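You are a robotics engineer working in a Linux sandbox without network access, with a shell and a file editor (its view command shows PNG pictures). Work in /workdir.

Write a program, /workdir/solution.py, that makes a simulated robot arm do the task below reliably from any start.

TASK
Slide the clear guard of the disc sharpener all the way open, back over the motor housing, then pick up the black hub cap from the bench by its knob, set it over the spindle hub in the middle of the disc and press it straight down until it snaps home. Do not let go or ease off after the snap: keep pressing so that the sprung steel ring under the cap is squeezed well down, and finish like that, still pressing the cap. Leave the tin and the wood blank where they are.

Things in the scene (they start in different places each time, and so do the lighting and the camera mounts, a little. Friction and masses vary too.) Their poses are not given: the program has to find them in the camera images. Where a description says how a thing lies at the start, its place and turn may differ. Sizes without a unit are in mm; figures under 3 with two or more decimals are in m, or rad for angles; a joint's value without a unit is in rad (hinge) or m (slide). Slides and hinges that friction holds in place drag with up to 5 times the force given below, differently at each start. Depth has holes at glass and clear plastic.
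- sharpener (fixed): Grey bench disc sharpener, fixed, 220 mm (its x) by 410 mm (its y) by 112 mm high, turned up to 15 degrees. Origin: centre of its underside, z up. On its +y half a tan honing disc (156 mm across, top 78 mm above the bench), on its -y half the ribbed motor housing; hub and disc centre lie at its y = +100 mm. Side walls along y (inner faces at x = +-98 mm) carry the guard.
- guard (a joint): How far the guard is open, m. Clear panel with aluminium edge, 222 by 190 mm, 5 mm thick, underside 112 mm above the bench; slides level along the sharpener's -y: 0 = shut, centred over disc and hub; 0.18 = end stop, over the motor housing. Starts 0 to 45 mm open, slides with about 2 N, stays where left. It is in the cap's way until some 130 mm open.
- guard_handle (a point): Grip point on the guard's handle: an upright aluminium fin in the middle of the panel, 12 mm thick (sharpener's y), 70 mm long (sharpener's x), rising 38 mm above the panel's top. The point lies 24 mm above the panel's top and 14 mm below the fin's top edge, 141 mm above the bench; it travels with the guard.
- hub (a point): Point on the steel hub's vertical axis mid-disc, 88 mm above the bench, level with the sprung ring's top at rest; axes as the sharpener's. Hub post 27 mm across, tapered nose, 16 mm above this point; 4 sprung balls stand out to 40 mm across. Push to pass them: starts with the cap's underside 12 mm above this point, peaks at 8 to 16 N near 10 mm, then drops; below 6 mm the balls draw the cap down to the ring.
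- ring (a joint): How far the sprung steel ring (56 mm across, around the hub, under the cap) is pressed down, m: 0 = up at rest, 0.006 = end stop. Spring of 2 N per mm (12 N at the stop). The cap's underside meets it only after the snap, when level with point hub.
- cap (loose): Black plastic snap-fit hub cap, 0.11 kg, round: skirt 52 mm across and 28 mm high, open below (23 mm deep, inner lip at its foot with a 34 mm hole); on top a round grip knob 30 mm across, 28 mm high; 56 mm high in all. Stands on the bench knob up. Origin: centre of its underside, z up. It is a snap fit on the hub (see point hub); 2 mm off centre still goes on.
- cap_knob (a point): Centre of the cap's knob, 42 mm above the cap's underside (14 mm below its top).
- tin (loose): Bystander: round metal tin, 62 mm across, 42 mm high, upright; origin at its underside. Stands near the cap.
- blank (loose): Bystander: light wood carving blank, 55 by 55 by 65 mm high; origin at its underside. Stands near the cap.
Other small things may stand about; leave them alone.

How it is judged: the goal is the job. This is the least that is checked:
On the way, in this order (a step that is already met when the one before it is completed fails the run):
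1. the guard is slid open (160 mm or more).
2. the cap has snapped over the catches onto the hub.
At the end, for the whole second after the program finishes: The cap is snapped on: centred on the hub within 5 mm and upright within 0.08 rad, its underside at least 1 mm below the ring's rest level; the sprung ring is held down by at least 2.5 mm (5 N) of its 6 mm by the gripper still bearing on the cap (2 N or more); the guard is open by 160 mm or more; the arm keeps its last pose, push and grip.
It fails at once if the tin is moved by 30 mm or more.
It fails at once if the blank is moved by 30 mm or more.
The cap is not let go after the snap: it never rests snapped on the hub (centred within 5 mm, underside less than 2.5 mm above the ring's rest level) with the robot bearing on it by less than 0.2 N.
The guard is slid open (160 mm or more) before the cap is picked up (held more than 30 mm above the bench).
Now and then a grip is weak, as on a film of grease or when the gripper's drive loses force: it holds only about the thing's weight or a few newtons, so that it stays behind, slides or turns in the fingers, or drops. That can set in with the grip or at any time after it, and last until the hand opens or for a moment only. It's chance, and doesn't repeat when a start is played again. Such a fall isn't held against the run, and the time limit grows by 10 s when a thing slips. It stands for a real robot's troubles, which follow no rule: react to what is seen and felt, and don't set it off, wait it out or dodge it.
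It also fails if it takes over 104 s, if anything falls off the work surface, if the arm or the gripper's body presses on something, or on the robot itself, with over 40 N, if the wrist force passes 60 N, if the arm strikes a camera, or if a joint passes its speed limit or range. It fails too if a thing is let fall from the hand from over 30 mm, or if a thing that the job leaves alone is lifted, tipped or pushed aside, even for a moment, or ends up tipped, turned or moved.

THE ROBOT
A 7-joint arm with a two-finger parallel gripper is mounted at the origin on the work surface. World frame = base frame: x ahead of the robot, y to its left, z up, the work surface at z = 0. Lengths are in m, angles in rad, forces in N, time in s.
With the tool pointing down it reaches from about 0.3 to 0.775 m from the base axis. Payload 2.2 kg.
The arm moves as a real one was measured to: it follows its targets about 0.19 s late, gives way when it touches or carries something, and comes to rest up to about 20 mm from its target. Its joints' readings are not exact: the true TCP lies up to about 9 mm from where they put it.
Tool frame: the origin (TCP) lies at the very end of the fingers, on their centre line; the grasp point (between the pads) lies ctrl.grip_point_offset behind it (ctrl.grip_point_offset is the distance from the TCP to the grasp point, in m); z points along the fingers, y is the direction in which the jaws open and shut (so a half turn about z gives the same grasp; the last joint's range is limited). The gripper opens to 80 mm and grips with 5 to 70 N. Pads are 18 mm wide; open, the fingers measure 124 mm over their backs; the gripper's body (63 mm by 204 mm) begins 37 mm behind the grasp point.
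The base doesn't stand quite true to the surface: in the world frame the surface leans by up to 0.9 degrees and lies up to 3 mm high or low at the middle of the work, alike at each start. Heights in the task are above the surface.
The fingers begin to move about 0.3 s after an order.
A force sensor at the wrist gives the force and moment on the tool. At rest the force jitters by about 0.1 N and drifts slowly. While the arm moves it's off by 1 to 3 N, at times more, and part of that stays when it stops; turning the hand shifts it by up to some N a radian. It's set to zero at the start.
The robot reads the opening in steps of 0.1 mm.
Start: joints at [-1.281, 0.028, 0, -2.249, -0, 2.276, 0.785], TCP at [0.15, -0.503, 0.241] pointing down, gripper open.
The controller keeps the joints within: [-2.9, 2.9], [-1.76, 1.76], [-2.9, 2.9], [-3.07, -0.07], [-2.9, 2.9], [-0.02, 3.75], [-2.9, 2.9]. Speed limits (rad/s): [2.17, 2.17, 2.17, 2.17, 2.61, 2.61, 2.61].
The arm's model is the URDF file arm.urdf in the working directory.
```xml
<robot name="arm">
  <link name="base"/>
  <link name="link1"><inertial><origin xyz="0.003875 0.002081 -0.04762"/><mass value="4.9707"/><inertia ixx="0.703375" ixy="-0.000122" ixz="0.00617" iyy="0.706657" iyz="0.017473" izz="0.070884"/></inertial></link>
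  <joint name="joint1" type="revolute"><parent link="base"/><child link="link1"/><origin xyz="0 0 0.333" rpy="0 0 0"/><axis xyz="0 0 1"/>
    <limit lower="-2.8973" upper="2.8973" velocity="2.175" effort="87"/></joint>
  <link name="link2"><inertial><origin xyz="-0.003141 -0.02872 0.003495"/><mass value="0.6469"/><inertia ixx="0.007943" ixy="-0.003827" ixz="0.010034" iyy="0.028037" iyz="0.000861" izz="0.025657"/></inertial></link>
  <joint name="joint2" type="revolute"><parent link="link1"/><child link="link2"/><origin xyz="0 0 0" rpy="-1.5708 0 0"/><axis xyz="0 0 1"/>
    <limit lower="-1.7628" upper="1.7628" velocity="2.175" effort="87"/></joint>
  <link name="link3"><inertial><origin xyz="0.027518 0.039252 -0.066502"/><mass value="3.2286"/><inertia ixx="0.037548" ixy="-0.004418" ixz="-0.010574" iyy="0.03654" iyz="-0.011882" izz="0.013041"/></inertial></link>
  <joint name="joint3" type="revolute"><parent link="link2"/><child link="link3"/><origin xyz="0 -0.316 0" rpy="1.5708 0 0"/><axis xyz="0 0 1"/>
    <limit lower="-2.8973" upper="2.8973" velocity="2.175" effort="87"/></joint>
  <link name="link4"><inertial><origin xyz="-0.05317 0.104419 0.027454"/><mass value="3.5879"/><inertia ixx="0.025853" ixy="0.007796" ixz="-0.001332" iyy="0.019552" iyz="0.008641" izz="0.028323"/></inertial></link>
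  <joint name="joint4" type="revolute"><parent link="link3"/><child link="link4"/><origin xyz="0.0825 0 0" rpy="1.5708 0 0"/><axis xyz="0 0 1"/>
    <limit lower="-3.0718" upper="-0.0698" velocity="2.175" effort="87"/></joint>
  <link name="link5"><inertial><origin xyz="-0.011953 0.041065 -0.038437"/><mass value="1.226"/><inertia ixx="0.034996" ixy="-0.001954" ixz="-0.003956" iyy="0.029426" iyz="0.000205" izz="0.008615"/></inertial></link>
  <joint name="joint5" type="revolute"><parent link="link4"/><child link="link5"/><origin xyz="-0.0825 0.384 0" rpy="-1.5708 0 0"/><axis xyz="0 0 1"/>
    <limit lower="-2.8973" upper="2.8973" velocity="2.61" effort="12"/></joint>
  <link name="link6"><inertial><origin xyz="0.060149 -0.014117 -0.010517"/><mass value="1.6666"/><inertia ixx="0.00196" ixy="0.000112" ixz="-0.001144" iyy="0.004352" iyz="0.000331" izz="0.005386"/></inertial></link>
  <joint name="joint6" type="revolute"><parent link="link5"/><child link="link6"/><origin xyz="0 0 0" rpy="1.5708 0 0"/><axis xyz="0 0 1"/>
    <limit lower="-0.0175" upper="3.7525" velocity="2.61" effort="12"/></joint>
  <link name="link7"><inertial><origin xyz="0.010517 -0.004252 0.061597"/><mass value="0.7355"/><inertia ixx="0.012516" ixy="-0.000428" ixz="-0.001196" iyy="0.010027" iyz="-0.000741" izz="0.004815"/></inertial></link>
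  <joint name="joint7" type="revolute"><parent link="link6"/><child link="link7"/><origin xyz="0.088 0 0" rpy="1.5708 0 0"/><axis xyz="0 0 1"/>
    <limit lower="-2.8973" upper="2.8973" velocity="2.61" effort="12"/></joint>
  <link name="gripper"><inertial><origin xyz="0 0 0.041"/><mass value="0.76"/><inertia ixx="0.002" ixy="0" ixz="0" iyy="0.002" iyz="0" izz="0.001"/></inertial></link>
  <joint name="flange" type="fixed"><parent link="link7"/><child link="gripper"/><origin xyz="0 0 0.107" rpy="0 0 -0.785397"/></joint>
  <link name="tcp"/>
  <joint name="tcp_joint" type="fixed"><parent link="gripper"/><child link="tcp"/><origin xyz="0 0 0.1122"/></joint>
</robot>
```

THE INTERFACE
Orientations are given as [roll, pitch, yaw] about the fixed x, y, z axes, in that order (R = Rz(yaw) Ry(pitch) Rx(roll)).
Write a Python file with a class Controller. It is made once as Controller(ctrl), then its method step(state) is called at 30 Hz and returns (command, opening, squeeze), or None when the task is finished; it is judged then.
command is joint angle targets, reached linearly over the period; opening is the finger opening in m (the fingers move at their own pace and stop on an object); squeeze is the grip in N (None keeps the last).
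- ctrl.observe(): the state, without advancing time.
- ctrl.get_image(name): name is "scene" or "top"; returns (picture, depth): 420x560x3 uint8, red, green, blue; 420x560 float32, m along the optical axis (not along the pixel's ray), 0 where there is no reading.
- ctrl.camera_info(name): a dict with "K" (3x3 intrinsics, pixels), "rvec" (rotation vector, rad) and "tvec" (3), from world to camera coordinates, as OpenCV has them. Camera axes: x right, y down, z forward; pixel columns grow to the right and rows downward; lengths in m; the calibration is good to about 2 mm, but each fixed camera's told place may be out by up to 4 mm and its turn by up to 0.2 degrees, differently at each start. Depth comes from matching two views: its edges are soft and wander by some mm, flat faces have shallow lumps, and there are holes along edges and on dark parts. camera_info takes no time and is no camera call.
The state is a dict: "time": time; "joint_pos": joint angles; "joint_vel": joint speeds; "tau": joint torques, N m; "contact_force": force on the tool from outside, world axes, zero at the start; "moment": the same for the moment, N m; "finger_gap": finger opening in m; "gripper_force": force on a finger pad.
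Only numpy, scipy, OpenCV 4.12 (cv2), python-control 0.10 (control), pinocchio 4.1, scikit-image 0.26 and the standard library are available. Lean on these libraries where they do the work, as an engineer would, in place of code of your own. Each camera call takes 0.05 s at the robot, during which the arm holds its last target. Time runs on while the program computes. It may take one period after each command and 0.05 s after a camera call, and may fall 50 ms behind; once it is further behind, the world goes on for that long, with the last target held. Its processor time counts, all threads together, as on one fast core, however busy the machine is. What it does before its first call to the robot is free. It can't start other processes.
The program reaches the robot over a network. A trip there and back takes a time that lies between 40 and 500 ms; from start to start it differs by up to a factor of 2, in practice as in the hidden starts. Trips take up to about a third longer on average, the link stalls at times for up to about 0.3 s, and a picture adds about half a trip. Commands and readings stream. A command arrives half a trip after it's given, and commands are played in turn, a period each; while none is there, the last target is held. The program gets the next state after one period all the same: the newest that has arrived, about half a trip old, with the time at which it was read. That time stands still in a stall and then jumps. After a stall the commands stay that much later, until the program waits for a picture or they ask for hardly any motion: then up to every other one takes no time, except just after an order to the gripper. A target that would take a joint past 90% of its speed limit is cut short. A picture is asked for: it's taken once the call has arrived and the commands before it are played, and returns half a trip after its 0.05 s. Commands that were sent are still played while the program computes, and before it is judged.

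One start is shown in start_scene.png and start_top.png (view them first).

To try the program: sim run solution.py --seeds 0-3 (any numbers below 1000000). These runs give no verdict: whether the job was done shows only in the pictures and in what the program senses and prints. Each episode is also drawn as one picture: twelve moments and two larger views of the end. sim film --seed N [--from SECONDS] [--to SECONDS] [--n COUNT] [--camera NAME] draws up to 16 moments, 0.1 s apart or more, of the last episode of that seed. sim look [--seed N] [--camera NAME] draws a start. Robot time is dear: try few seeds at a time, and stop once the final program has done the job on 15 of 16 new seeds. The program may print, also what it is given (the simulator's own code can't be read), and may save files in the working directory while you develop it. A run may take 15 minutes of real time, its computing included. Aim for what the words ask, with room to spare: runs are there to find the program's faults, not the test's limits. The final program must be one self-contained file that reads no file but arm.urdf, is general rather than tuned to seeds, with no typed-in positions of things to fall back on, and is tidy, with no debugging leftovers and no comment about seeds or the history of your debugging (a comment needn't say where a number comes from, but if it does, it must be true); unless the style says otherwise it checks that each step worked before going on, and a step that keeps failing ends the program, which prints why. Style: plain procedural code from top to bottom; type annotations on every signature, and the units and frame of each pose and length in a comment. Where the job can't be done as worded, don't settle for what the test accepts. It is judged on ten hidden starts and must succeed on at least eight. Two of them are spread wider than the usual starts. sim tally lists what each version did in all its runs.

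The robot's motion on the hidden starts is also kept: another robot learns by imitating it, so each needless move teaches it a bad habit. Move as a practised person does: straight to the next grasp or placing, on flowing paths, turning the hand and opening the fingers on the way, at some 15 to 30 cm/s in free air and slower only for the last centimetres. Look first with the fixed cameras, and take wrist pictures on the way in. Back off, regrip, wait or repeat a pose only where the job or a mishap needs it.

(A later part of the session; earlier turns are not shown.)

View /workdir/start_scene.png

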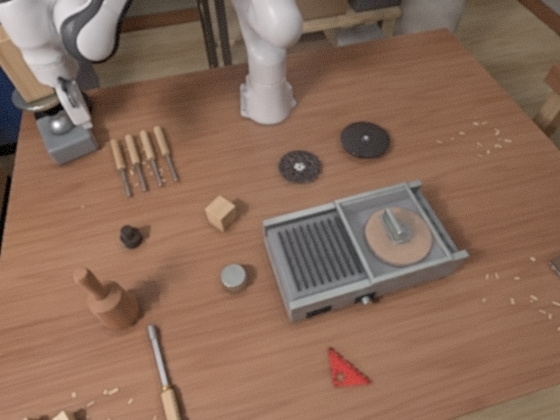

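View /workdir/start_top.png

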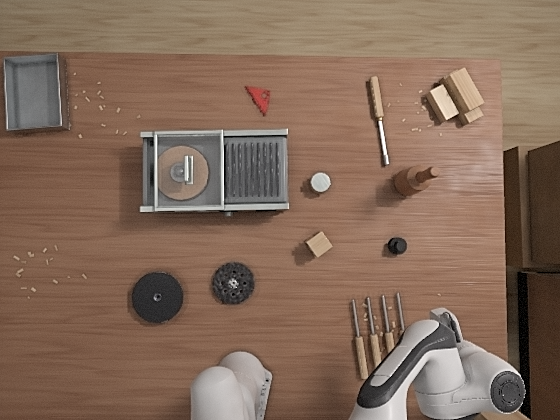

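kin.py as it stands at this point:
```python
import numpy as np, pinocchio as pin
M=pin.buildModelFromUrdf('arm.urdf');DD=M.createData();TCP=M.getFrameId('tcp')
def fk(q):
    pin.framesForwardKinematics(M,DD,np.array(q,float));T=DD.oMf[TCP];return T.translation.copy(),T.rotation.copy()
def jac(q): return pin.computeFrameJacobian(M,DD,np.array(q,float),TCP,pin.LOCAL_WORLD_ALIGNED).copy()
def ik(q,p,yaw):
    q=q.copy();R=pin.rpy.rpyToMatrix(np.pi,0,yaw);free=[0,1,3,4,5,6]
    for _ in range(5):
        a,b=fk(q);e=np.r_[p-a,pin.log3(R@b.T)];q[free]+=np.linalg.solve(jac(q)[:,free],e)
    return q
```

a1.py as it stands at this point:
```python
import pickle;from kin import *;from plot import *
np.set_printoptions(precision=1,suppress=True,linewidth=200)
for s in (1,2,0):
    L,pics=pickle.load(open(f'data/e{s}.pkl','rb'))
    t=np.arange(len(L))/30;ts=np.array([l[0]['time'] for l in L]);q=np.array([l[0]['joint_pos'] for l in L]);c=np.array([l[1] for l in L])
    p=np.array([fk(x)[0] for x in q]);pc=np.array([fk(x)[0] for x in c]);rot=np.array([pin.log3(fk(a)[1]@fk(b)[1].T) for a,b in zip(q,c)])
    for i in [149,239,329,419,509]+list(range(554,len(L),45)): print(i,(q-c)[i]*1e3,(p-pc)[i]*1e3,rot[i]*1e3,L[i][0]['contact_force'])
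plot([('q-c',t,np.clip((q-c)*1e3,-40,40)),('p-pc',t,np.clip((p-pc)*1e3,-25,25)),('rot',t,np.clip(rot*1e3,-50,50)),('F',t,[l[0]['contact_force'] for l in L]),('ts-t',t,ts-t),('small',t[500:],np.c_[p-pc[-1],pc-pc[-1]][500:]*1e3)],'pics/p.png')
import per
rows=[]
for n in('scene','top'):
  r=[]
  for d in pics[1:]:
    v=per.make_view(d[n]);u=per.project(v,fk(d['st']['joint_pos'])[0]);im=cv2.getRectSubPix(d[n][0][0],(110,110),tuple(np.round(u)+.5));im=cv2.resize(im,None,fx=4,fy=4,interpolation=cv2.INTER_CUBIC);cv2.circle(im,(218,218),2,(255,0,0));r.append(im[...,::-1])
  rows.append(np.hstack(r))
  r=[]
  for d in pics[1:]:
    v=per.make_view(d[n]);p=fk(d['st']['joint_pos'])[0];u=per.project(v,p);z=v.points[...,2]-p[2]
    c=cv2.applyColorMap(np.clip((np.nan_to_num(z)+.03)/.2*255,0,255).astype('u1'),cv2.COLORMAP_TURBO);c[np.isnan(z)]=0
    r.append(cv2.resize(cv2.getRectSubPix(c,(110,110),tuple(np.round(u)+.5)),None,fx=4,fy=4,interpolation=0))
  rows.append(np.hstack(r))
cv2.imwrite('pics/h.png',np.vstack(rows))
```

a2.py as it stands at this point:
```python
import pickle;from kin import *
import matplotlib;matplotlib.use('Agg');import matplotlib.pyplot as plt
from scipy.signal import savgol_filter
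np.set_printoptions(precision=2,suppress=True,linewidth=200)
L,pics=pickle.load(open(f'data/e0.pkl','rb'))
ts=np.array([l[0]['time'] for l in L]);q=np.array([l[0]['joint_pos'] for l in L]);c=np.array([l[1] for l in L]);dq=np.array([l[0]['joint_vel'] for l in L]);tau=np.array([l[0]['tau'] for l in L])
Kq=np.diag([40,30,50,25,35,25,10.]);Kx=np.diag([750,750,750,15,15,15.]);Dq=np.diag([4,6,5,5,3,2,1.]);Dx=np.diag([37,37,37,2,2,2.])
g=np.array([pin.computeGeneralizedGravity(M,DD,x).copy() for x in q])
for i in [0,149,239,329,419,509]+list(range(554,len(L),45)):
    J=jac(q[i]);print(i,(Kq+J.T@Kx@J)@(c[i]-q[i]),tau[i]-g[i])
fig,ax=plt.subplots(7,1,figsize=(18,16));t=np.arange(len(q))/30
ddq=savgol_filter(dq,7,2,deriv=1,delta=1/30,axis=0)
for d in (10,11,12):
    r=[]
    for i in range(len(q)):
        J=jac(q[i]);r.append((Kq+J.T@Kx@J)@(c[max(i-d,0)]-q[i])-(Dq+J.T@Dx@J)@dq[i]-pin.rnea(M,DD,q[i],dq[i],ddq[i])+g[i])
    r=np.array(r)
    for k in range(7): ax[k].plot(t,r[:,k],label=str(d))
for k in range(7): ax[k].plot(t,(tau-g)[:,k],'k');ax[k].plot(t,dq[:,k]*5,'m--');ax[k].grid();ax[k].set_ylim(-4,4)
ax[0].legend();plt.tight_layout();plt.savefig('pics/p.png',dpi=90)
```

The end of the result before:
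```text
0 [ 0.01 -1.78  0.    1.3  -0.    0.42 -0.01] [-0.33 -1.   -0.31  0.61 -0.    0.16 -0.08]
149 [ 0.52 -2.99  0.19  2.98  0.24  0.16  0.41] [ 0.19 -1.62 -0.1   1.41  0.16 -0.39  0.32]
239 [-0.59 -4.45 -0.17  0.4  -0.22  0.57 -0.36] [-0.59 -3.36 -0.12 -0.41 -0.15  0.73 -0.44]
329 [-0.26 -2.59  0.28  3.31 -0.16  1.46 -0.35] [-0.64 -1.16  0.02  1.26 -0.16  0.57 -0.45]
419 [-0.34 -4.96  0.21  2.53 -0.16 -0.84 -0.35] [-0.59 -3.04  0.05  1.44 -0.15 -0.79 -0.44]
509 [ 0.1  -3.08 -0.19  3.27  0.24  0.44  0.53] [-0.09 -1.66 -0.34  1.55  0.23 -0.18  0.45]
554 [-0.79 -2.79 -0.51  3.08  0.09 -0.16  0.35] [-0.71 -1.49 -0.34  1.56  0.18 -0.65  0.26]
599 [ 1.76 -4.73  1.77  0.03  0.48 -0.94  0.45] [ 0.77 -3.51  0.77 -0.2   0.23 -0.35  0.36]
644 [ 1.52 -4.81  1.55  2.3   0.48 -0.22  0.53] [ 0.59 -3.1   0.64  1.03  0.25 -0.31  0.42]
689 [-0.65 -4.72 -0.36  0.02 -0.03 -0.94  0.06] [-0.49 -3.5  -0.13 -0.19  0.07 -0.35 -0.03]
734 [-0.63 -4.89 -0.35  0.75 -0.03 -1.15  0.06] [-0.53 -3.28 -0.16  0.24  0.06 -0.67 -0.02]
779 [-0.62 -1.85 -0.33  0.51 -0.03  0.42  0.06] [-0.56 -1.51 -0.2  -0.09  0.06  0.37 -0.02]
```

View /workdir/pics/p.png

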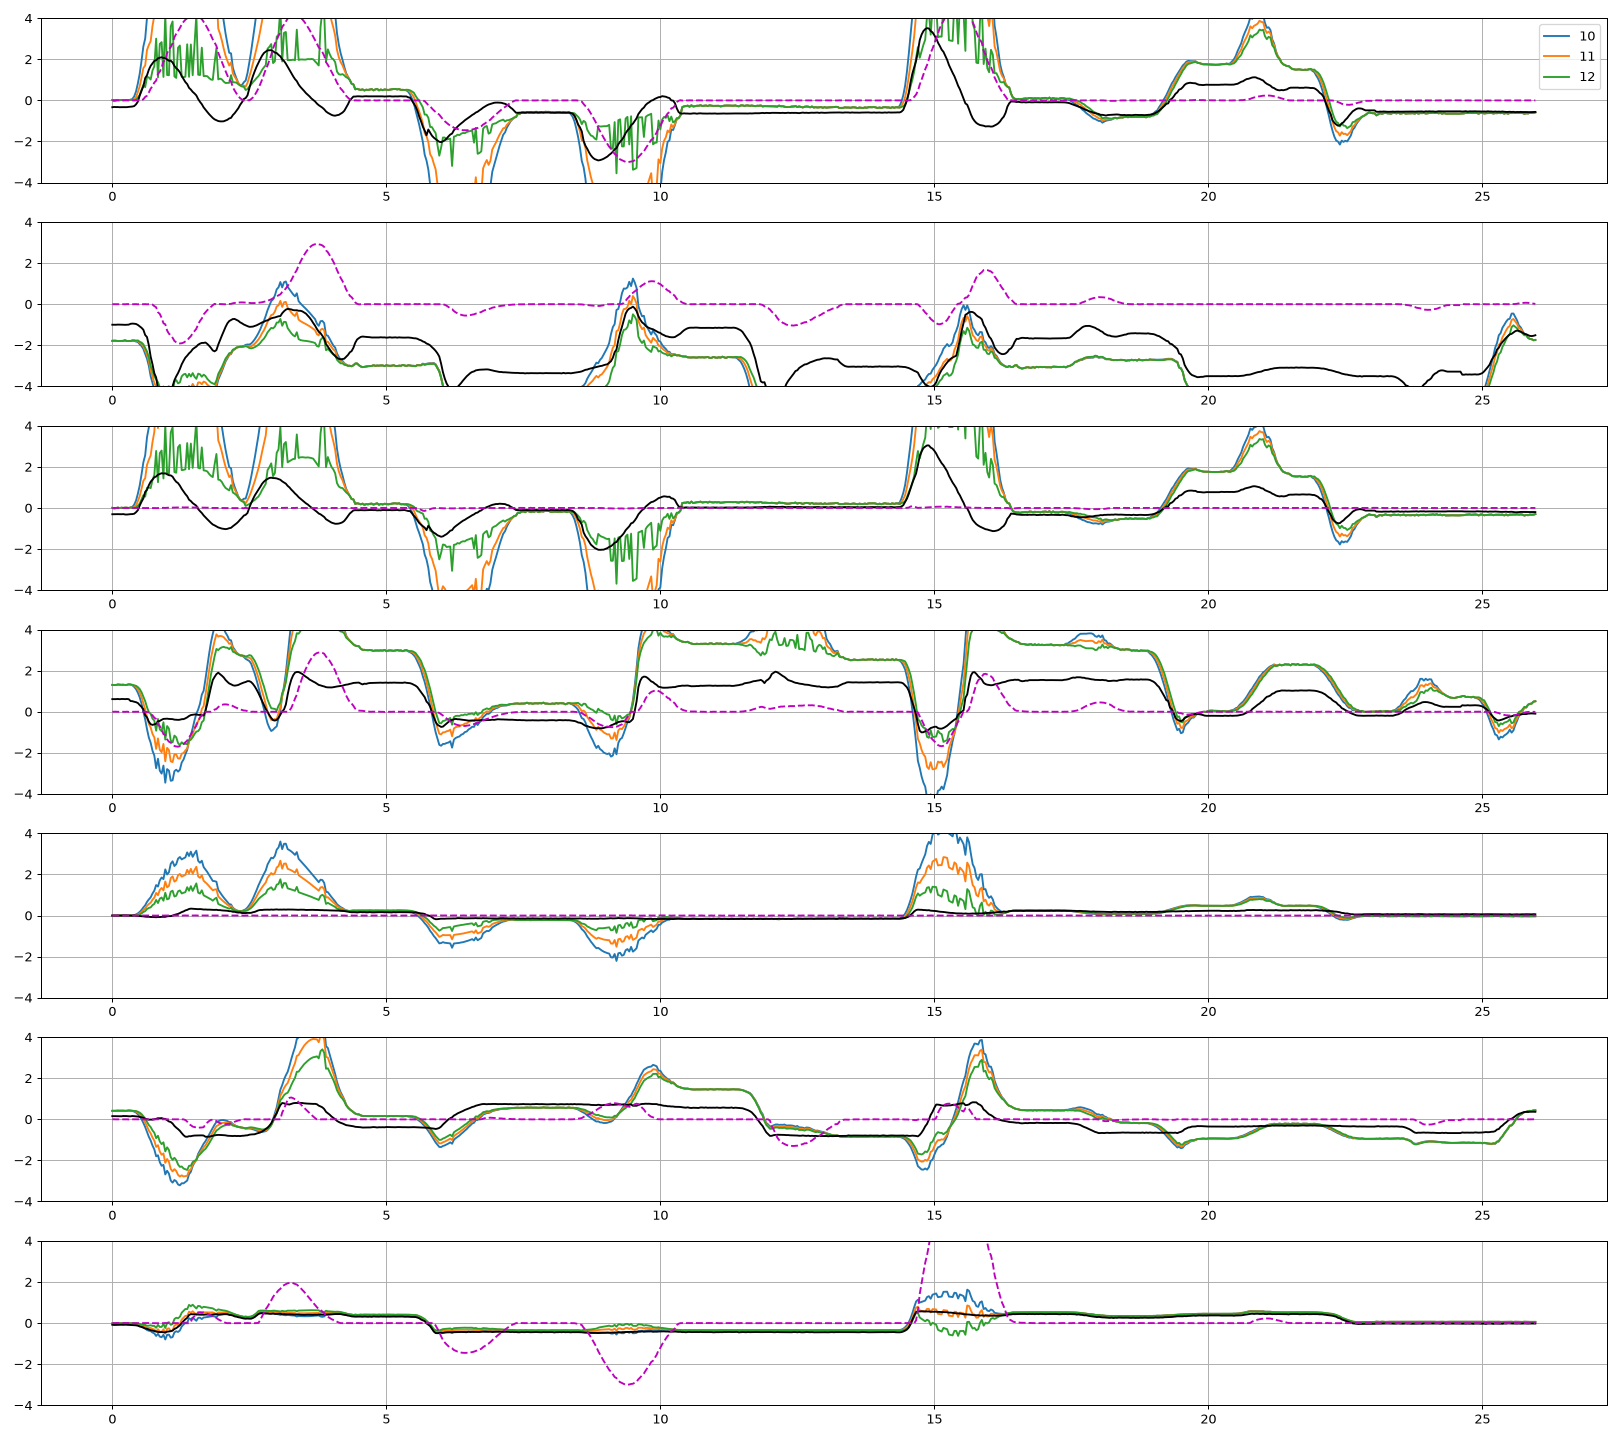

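```bash
cd /workdir; cat > a2.py <<'E'
import pickle;from kin import *
import matplotlib;matplotlib.use('Agg');import matplotlib.pyplot as plt
from scipy.signal import savgol_filter,medfilt
np.set_printoptions(precision=2,suppress=True,linewidth=200)
for s in (2,1,0):
  L,pics=pickle.load(open(f'data/e{s}.pkl','rb'))
  ts=np.array([l[0]['time'] for l in L]);q=np.array([l[0]['joint_pos'] for l in L]);c=np.array([l[1] for l in L]);dq=np.array([l[0]['joint_vel'] for l in L]);tau=np.array([l[0]['tau'] for l in L])
  g=np.array([pin.computeGeneralizedGravity(M,DD,x).copy() for x in q]);t=np.arange(len(q))/30;Js=np.array([jac(x) for x in q])
  off=ts-t;tt=t.copy()
  for a,b in zip([1,151,241,331,511],[151,241,331,511,len(t)]): tt[a:b]=ts[a:b]-np.median(off[a:b])
  best=None
  for d in np.arange(.15,.5,.005):
    cc=np.array([np.interp(tt-d,t,c[:,k]) for k in range(7)]).T;e=cc-q
    A=[];w=1/(1+20*np.linalg.norm(dq,axis=1))
    for i,J in enumerate(Js):
        a,b=J[:3].T@J[:3],J[3:].T@J[3:]
        A.append(w[i]*np.c_[np.diag(e[i]),a@e[i],b@e[i],-np.diag(dq[i]),-a@dq[i],-b@dq[i],np.eye(7),J[2]])
    A=np.vstack(A);y=((tau-g)*w[:,None]).ravel();x=np.linalg.lstsq(A,y,rcond=None)[0];r=np.std(A@x-y)
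    if best is None or r<best[0]:best=(r,d,x,e)
  print(best[:3])
e=best[3]
Kq=np.diag([40,30,50,25,35,25,10.]);Kx=np.diag([400,400,400,15,15,15.]);Dq=np.diag([4,6,5,5,3,2,1.]);Dx=np.diag([37,37,37,2,2,2.])
fig,ax=plt.subplots(7,2,figsize=(18,16),width_ratios=[3,1])
ddq=savgol_filter(dq,7,2,deriv=1,delta=1/30,axis=0)
u=np.array([(Kq+J.T@Kx@J)@e[i]-(Dq+J.T@Dx@J)@dq[i] for i,J in enumerate(Js)])
fr=tau-np.array([pin.rnea(M,DD,q[i],dq[i],ddq[i]).copy() for i in range(len(q))])
for k in range(7): ax[k,0].plot(t,(tau-g)[:,k],'k');ax[k,0].plot(t,u[:,k]);ax[k,0].plot(t,fr[:,k],'r');ax[k,0].grid();ax[k,1].scatter(np.arcsinh(dq[:,k]/.02),fr[:,k],c=t,s=5);ax[k,1].grid()
plt.tight_layout();plt.savefig('pics/p.png',dpi=90)
E
python3 a2.py
```

View /workdir/pics/p.png

```text
(np.float64(0.0702132884725108), np.float64(0.2650000000000001), array([ 47.35,  48.26,  50.97,  22.62, 368.3 ,  28.72,  19.24, 300.88,   4.16,   6.48,   8.33,  -1.81,   4.75,   8.62,   3.06,   3.17,  28.7 ,  -1.31,  -0.21,   1.9 ,  -0.16,  -1.5 ,   0.03,  -0.24,
        -0.08,   3.7 ]))
(np.float64(0.060757225230657054), np.float64(0.3550000000000002), array([  49.46,   48.2 ,   50.89,   22.43, -284.76,   28.72,   19.21,  306.31,    4.19,    6.4 ,    9.89,    0.74,    4.87,  -12.09,    3.44,    2.03,   27.54,    0.7 ,   -0.21,    2.01,   -0.16,
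         -1.58,    0.04,   -0.26,   -0.08,    3.85]))
(np.float64(0.0615424659951127), np.float64(0.3650000000000002), array([ 48.58,  48.76,  48.9 ,  23.35, 135.83,  28.59,  18.97, 291.38,   4.4 ,   5.66,   9.32,  -6.25,   4.72, -14.09,   3.13,   2.03,  24.04,   0.26,  -0.22,   2.11,  -0.16,  -1.66,   0.03,  -0.28,
        -0.09,   4.13]))
```

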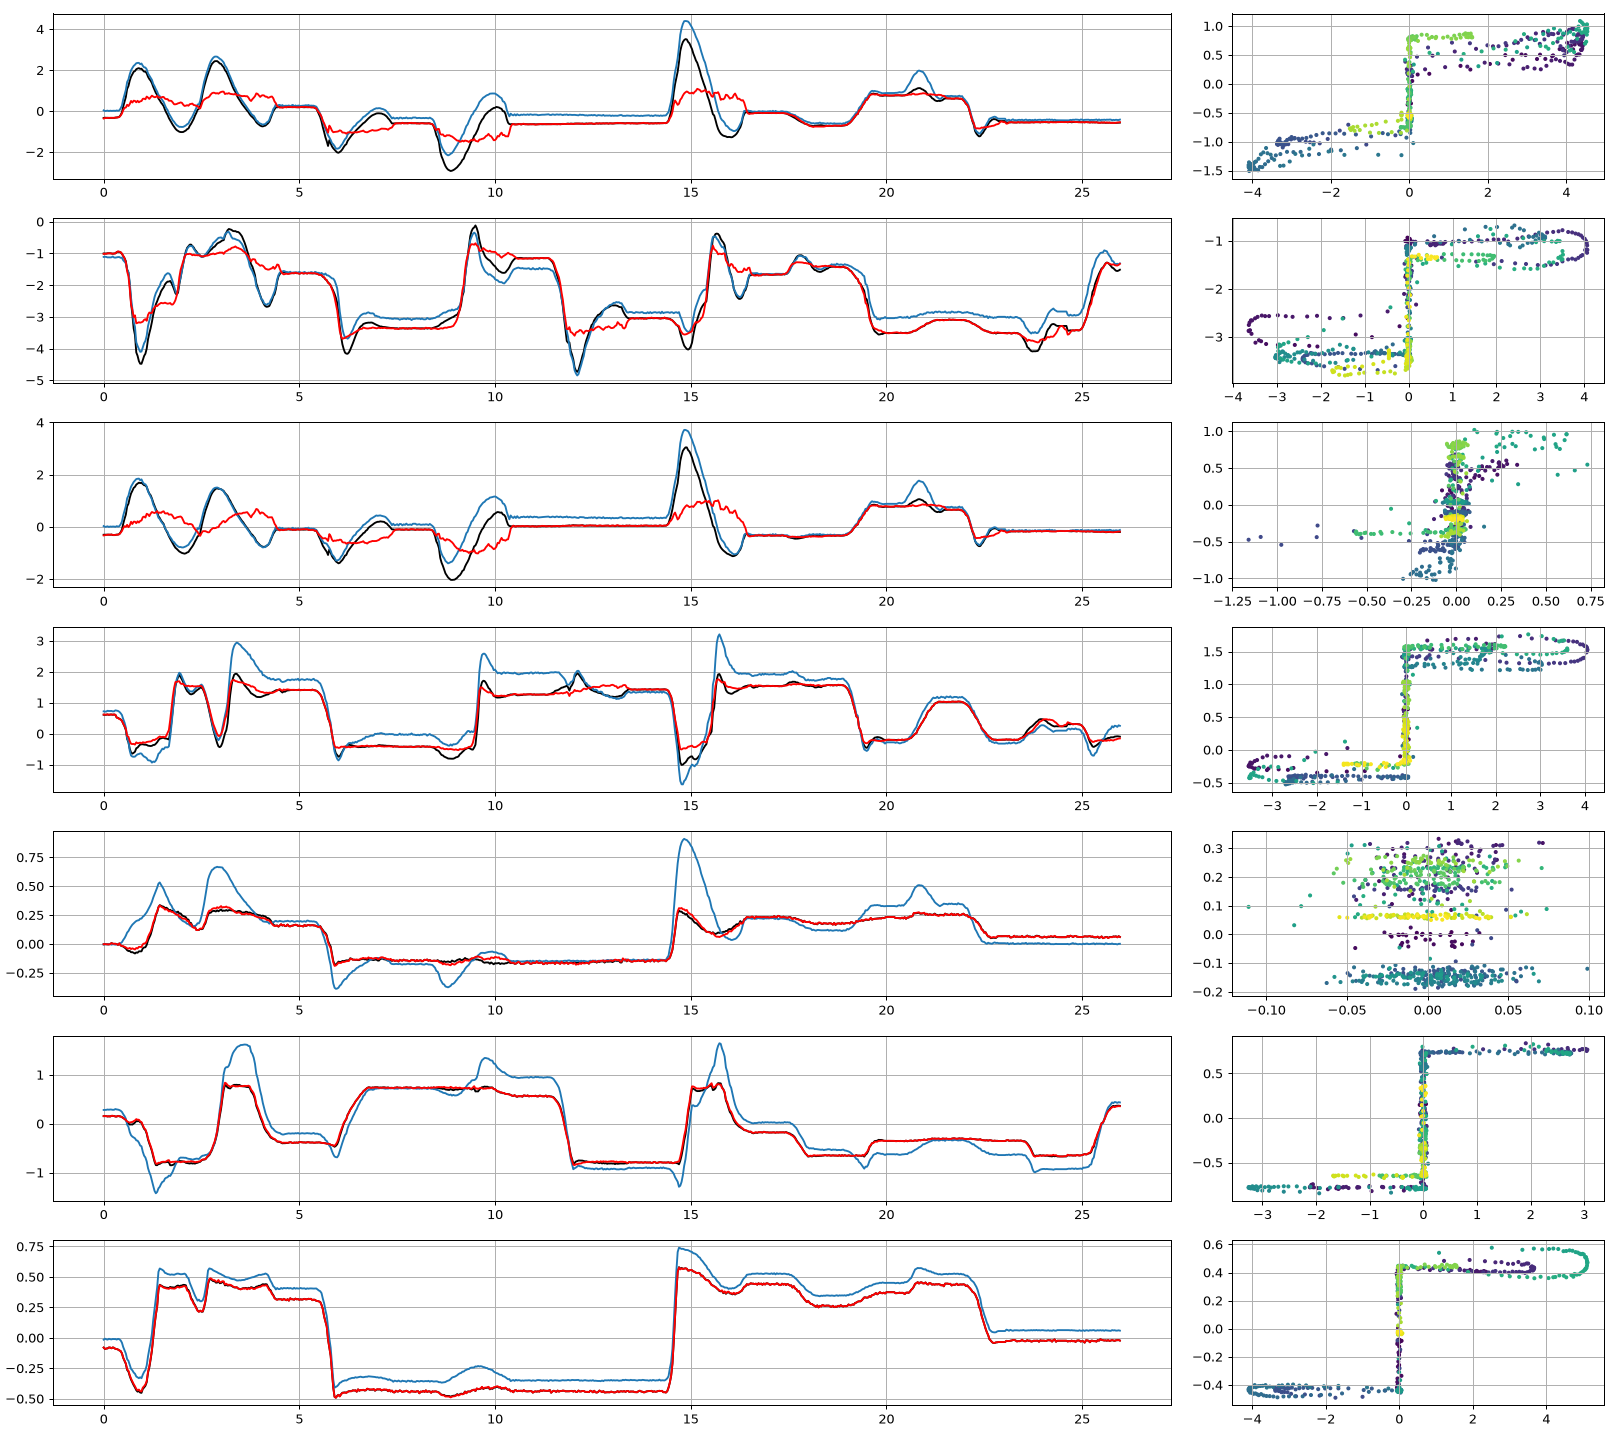

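```bash
cd /workdir; cat > a3.py <<'E'
import pickle;from kin import *
import matplotlib;matplotlib.use('Agg');import matplotlib.pyplot as plt
from scipy.signal import savgol_filter,medfilt
np.set_printoptions(precision=2,suppress=True,linewidth=200)
def jo(q,o):
    J=jac(q);r=-fk(q)[1][:,2]*o;J[:3]-=pin.skew(r)@J[3:];return J
L,pics=pickle.load(open(f'data/e0.pkl','rb'))
ts=np.array([l[0]['time'] for l in L]);q=np.array([l[0]['joint_pos'] for l in L]);c=np.array([l[1] for l in L]);dq=np.array([l[0]['joint_vel'] for l in L]);tau=np.array([l[0]['tau'] for l in L])
g=np.array([pin.computeGeneralizedGravity(M,DD,x).copy() for x in q]);t=np.arange(len(q))/30
for o in (.05,.15,.1122):
  Js=np.array([jo(x,o) for x in q])
  off=ts-t;tt=t.copy()
  for a,b in zip([1,151,241,331,511],[151,241,331,511,len(t)]): tt[a:b]=ts[a:b]-np.median(off[a:b])
  best=None
  for d in np.arange(.3,.45,.004):
    cc=np.array([np.interp(tt-d,t,c[:,k]) for k in range(7)]).T;e=cc-q
    A=[];w=1/(1+20*np.linalg.norm(dq,axis=1))
    for i,J in enumerate(Js):
        a,b=J[:3].T@J[:3],J[3:].T@J[3:]
        A.append(w[i]*np.c_[np.diag(e[i]),a@e[i],b@e[i],-np.diag(dq[i]),-a@dq[i],-b@dq[i],np.eye(7),J[2]])
    A=np.vstack(A);y=((tau-g)*w[:,None]).ravel();x=np.linalg.lstsq(A,y,rcond=None)[0];r=np.std(A@x-y)
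    if best is None or r<best[0]:best=(r,d,x,e)
  print(o,best[:3])
e=best[3]
Kq=np.diag([40,30,50,25,35,25,10.]);Kx=np.diag([400,400,400,15,15,15.]);Dq=np.diag([4,6,5,5,3,2,1.]);Dx=np.diag([37,37,37,2,2,2.])
fig,ax=plt.subplots(7,2,figsize=(18,16),width_ratios=[3,1])
ddq=savgol_filter(dq,7,2,deriv=1,delta=1/30,axis=0)
u=np.array([(Kq+J.T@Kx@J)@e[i]-(Dq+J.T@Dx@J)@dq[i] for i,J in enumerate(Js)])
fr=u+g-np.array([pin.rnea(M,DD,q[i],dq[i],ddq[i]).copy() for i in range(len(q))])
for k in range(7): ax[k,0].plot(t,(tau-g)[:,k],'k');ax[k,0].plot(t,u[:,k]);ax[k,0].plot(t,fr[:,k],'r');ax[k,0].grid();ax[k,1].scatter(np.arcsinh(dq[:,k]/.02),fr[:,k],c=t,s=5);ax[k,1].grid()
plt.tight_layout();plt.savefig('pics/p.png',dpi=90)
E
python3 a3.py
```

View /workdir/pics/p.png

```text
0.05 (np.float64(0.05026130386927602), np.float64(0.36800000000000005), array([ 47.39,  42.57,  43.87,  23.92, 132.25,  28.12,  16.25, 329.82,   7.62,   5.14,   8.64,  -5.41,   4.68, -11.05,   2.75,   1.65,  28.01,   0.81,  -0.21,   1.48,  -0.14,  -1.26,   0.02,  -0.22,
        -0.09,   2.91]))
0.15 (np.float64(0.05741414527330015), np.float64(0.37200000000000005), array([ 48.75,  29.06,  34.97,  28.81, 175.82,  25.13,  11.84, 369.8 ,  12.85,   4.98,   7.01,  -6.05,   4.9 ,  -5.98,   1.46,   1.1 ,  31.17,   1.51,  -0.18,   0.54,  -0.09,  -0.73,   0.02,  -0.21,
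        -0.09,   1.3 ]))
0.1122 (np.float64(0.04895966562352281), np.float64(0.37200000000000005), array([ 47.81,  33.95,  37.64,  26.36, 149.54,  26.56,  13.11, 363.58,  11.35,   4.86,   7.61,  -5.69,   4.77,  -7.46,   1.98,   1.23,  30.58,   1.33,  -0.2 ,   0.81,  -0.11,  -0.86,   0.02,  -0.2 ,
        -0.09,   1.7 ]))
```

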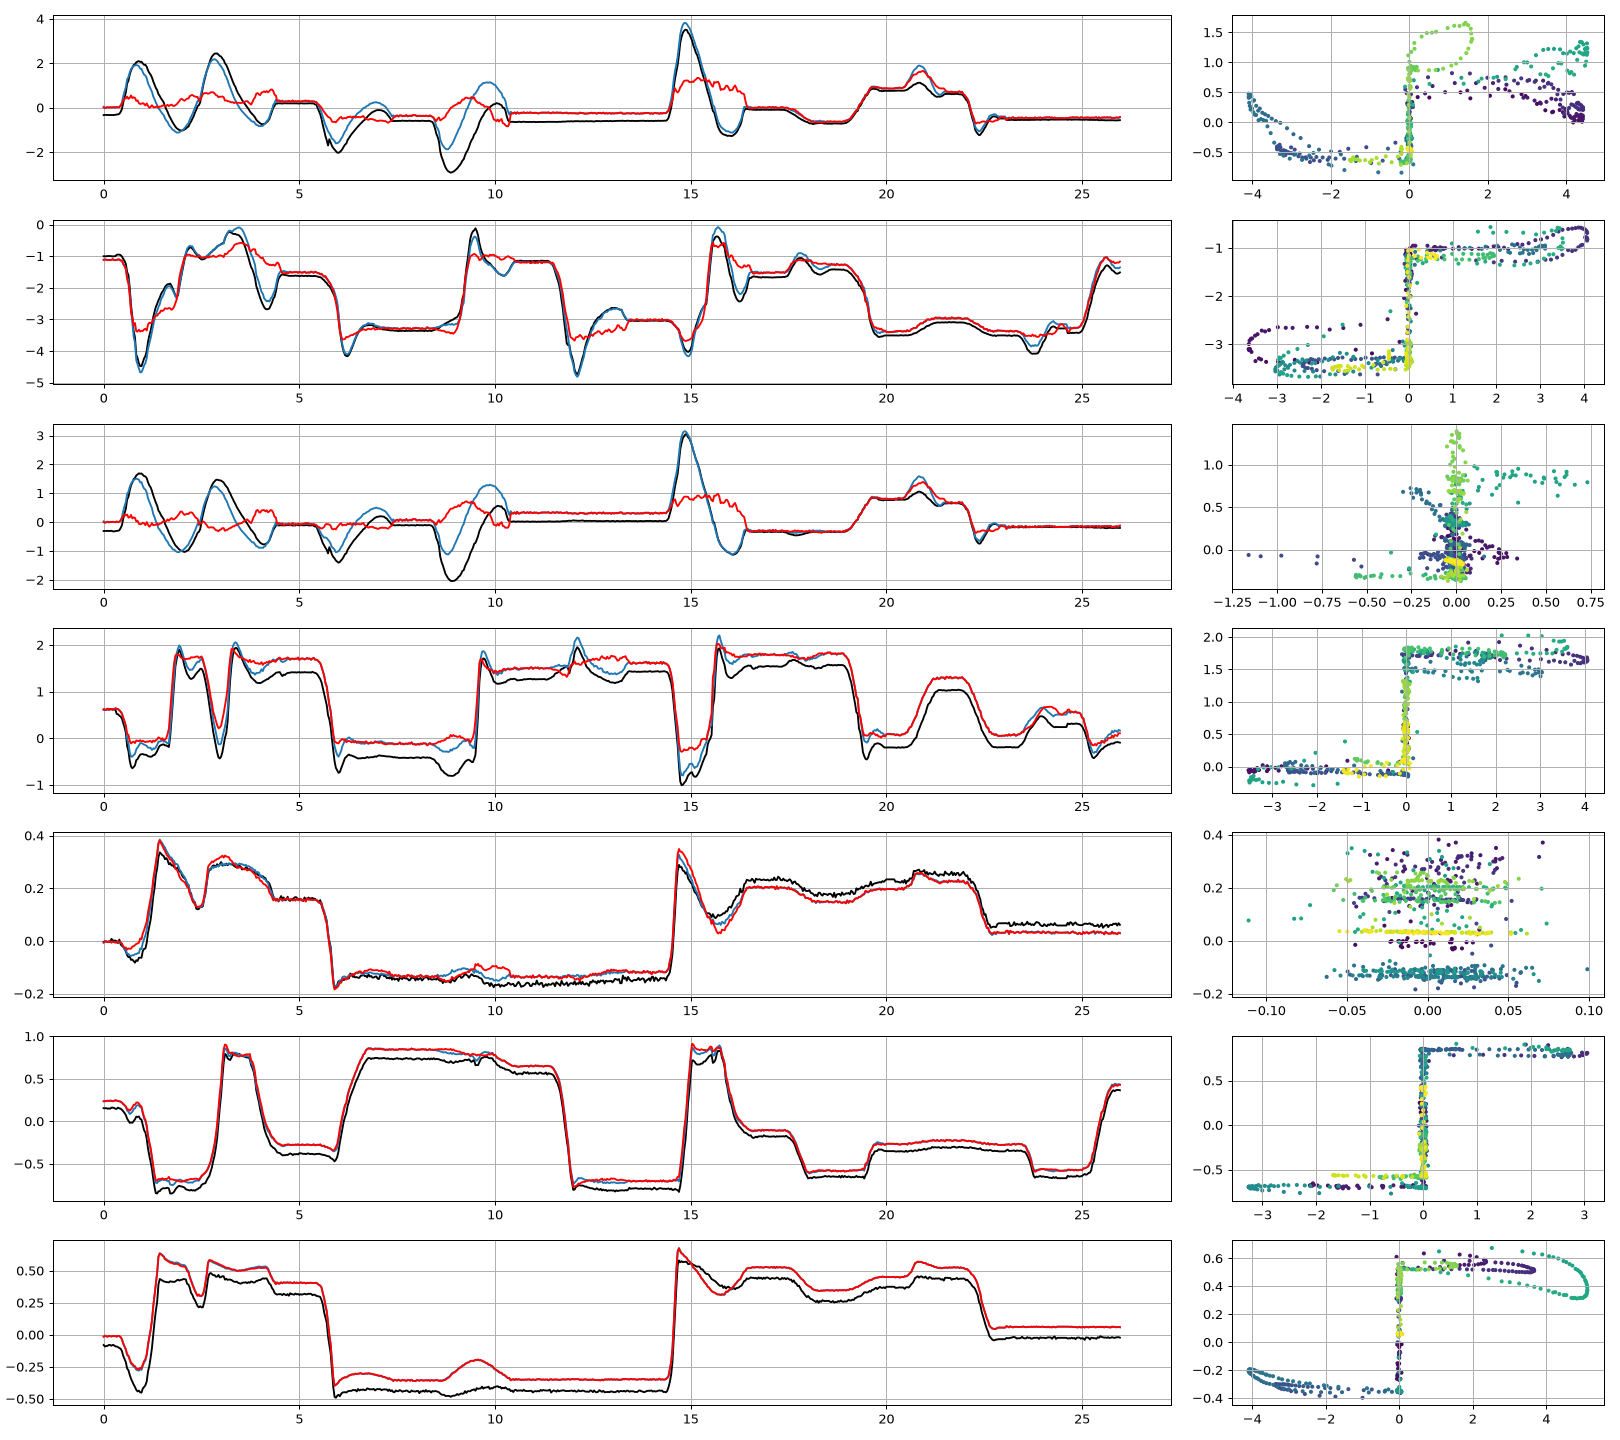

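```bash
cd /workdir; cat > a4.py <<'E'
import pickle,per;from kin import *
import matplotlib;matplotlib.use('Agg');import matplotlib.pyplot as plt
fig,ax=plt.subplots(4,5,figsize=(22,18))
L,pics=pickle.load(open(f'data/e1.pkl','rb'))
for j,d in enumerate(pics):
    v=per.make_view(d['scene']);p,R=fk(d['st']['joint_pos']);P=(v.points.reshape(-1,3)-p)@R*[1e3,1e3,-1e3]
    P=P[(abs(P[:,0])<90)&(abs(P[:,1])<130)&(P[:,2]>-10)&(P[:,2]<250)]
    ax[0,j].scatter(P[:,1],P[:,2],c=P[:,0],s=4,cmap='turbo',vmin=-50,vmax=50)
    ax[1,j].scatter(P[:,0],P[:,2],c=P[:,1],s=4,cmap='turbo')
    Q=P[P[:,2]<110];ax[2,j].scatter(Q[:,1],Q[:,0],c=Q[:,2],s=4,cmap='turbo')
    Q=P[(P[:,2]>130)&(P[:,2]<210)];ax[3,j].scatter(Q[:,1],Q[:,0],c=Q[:,2],s=4,cmap='turbo')
for a in ax.ravel():a.set_aspect('equal');a.grid()
plt.tight_layout();plt.savefig('pics/p.png',dpi=85)
E
python3 a4.py
```

View /workdir/pics/p.png

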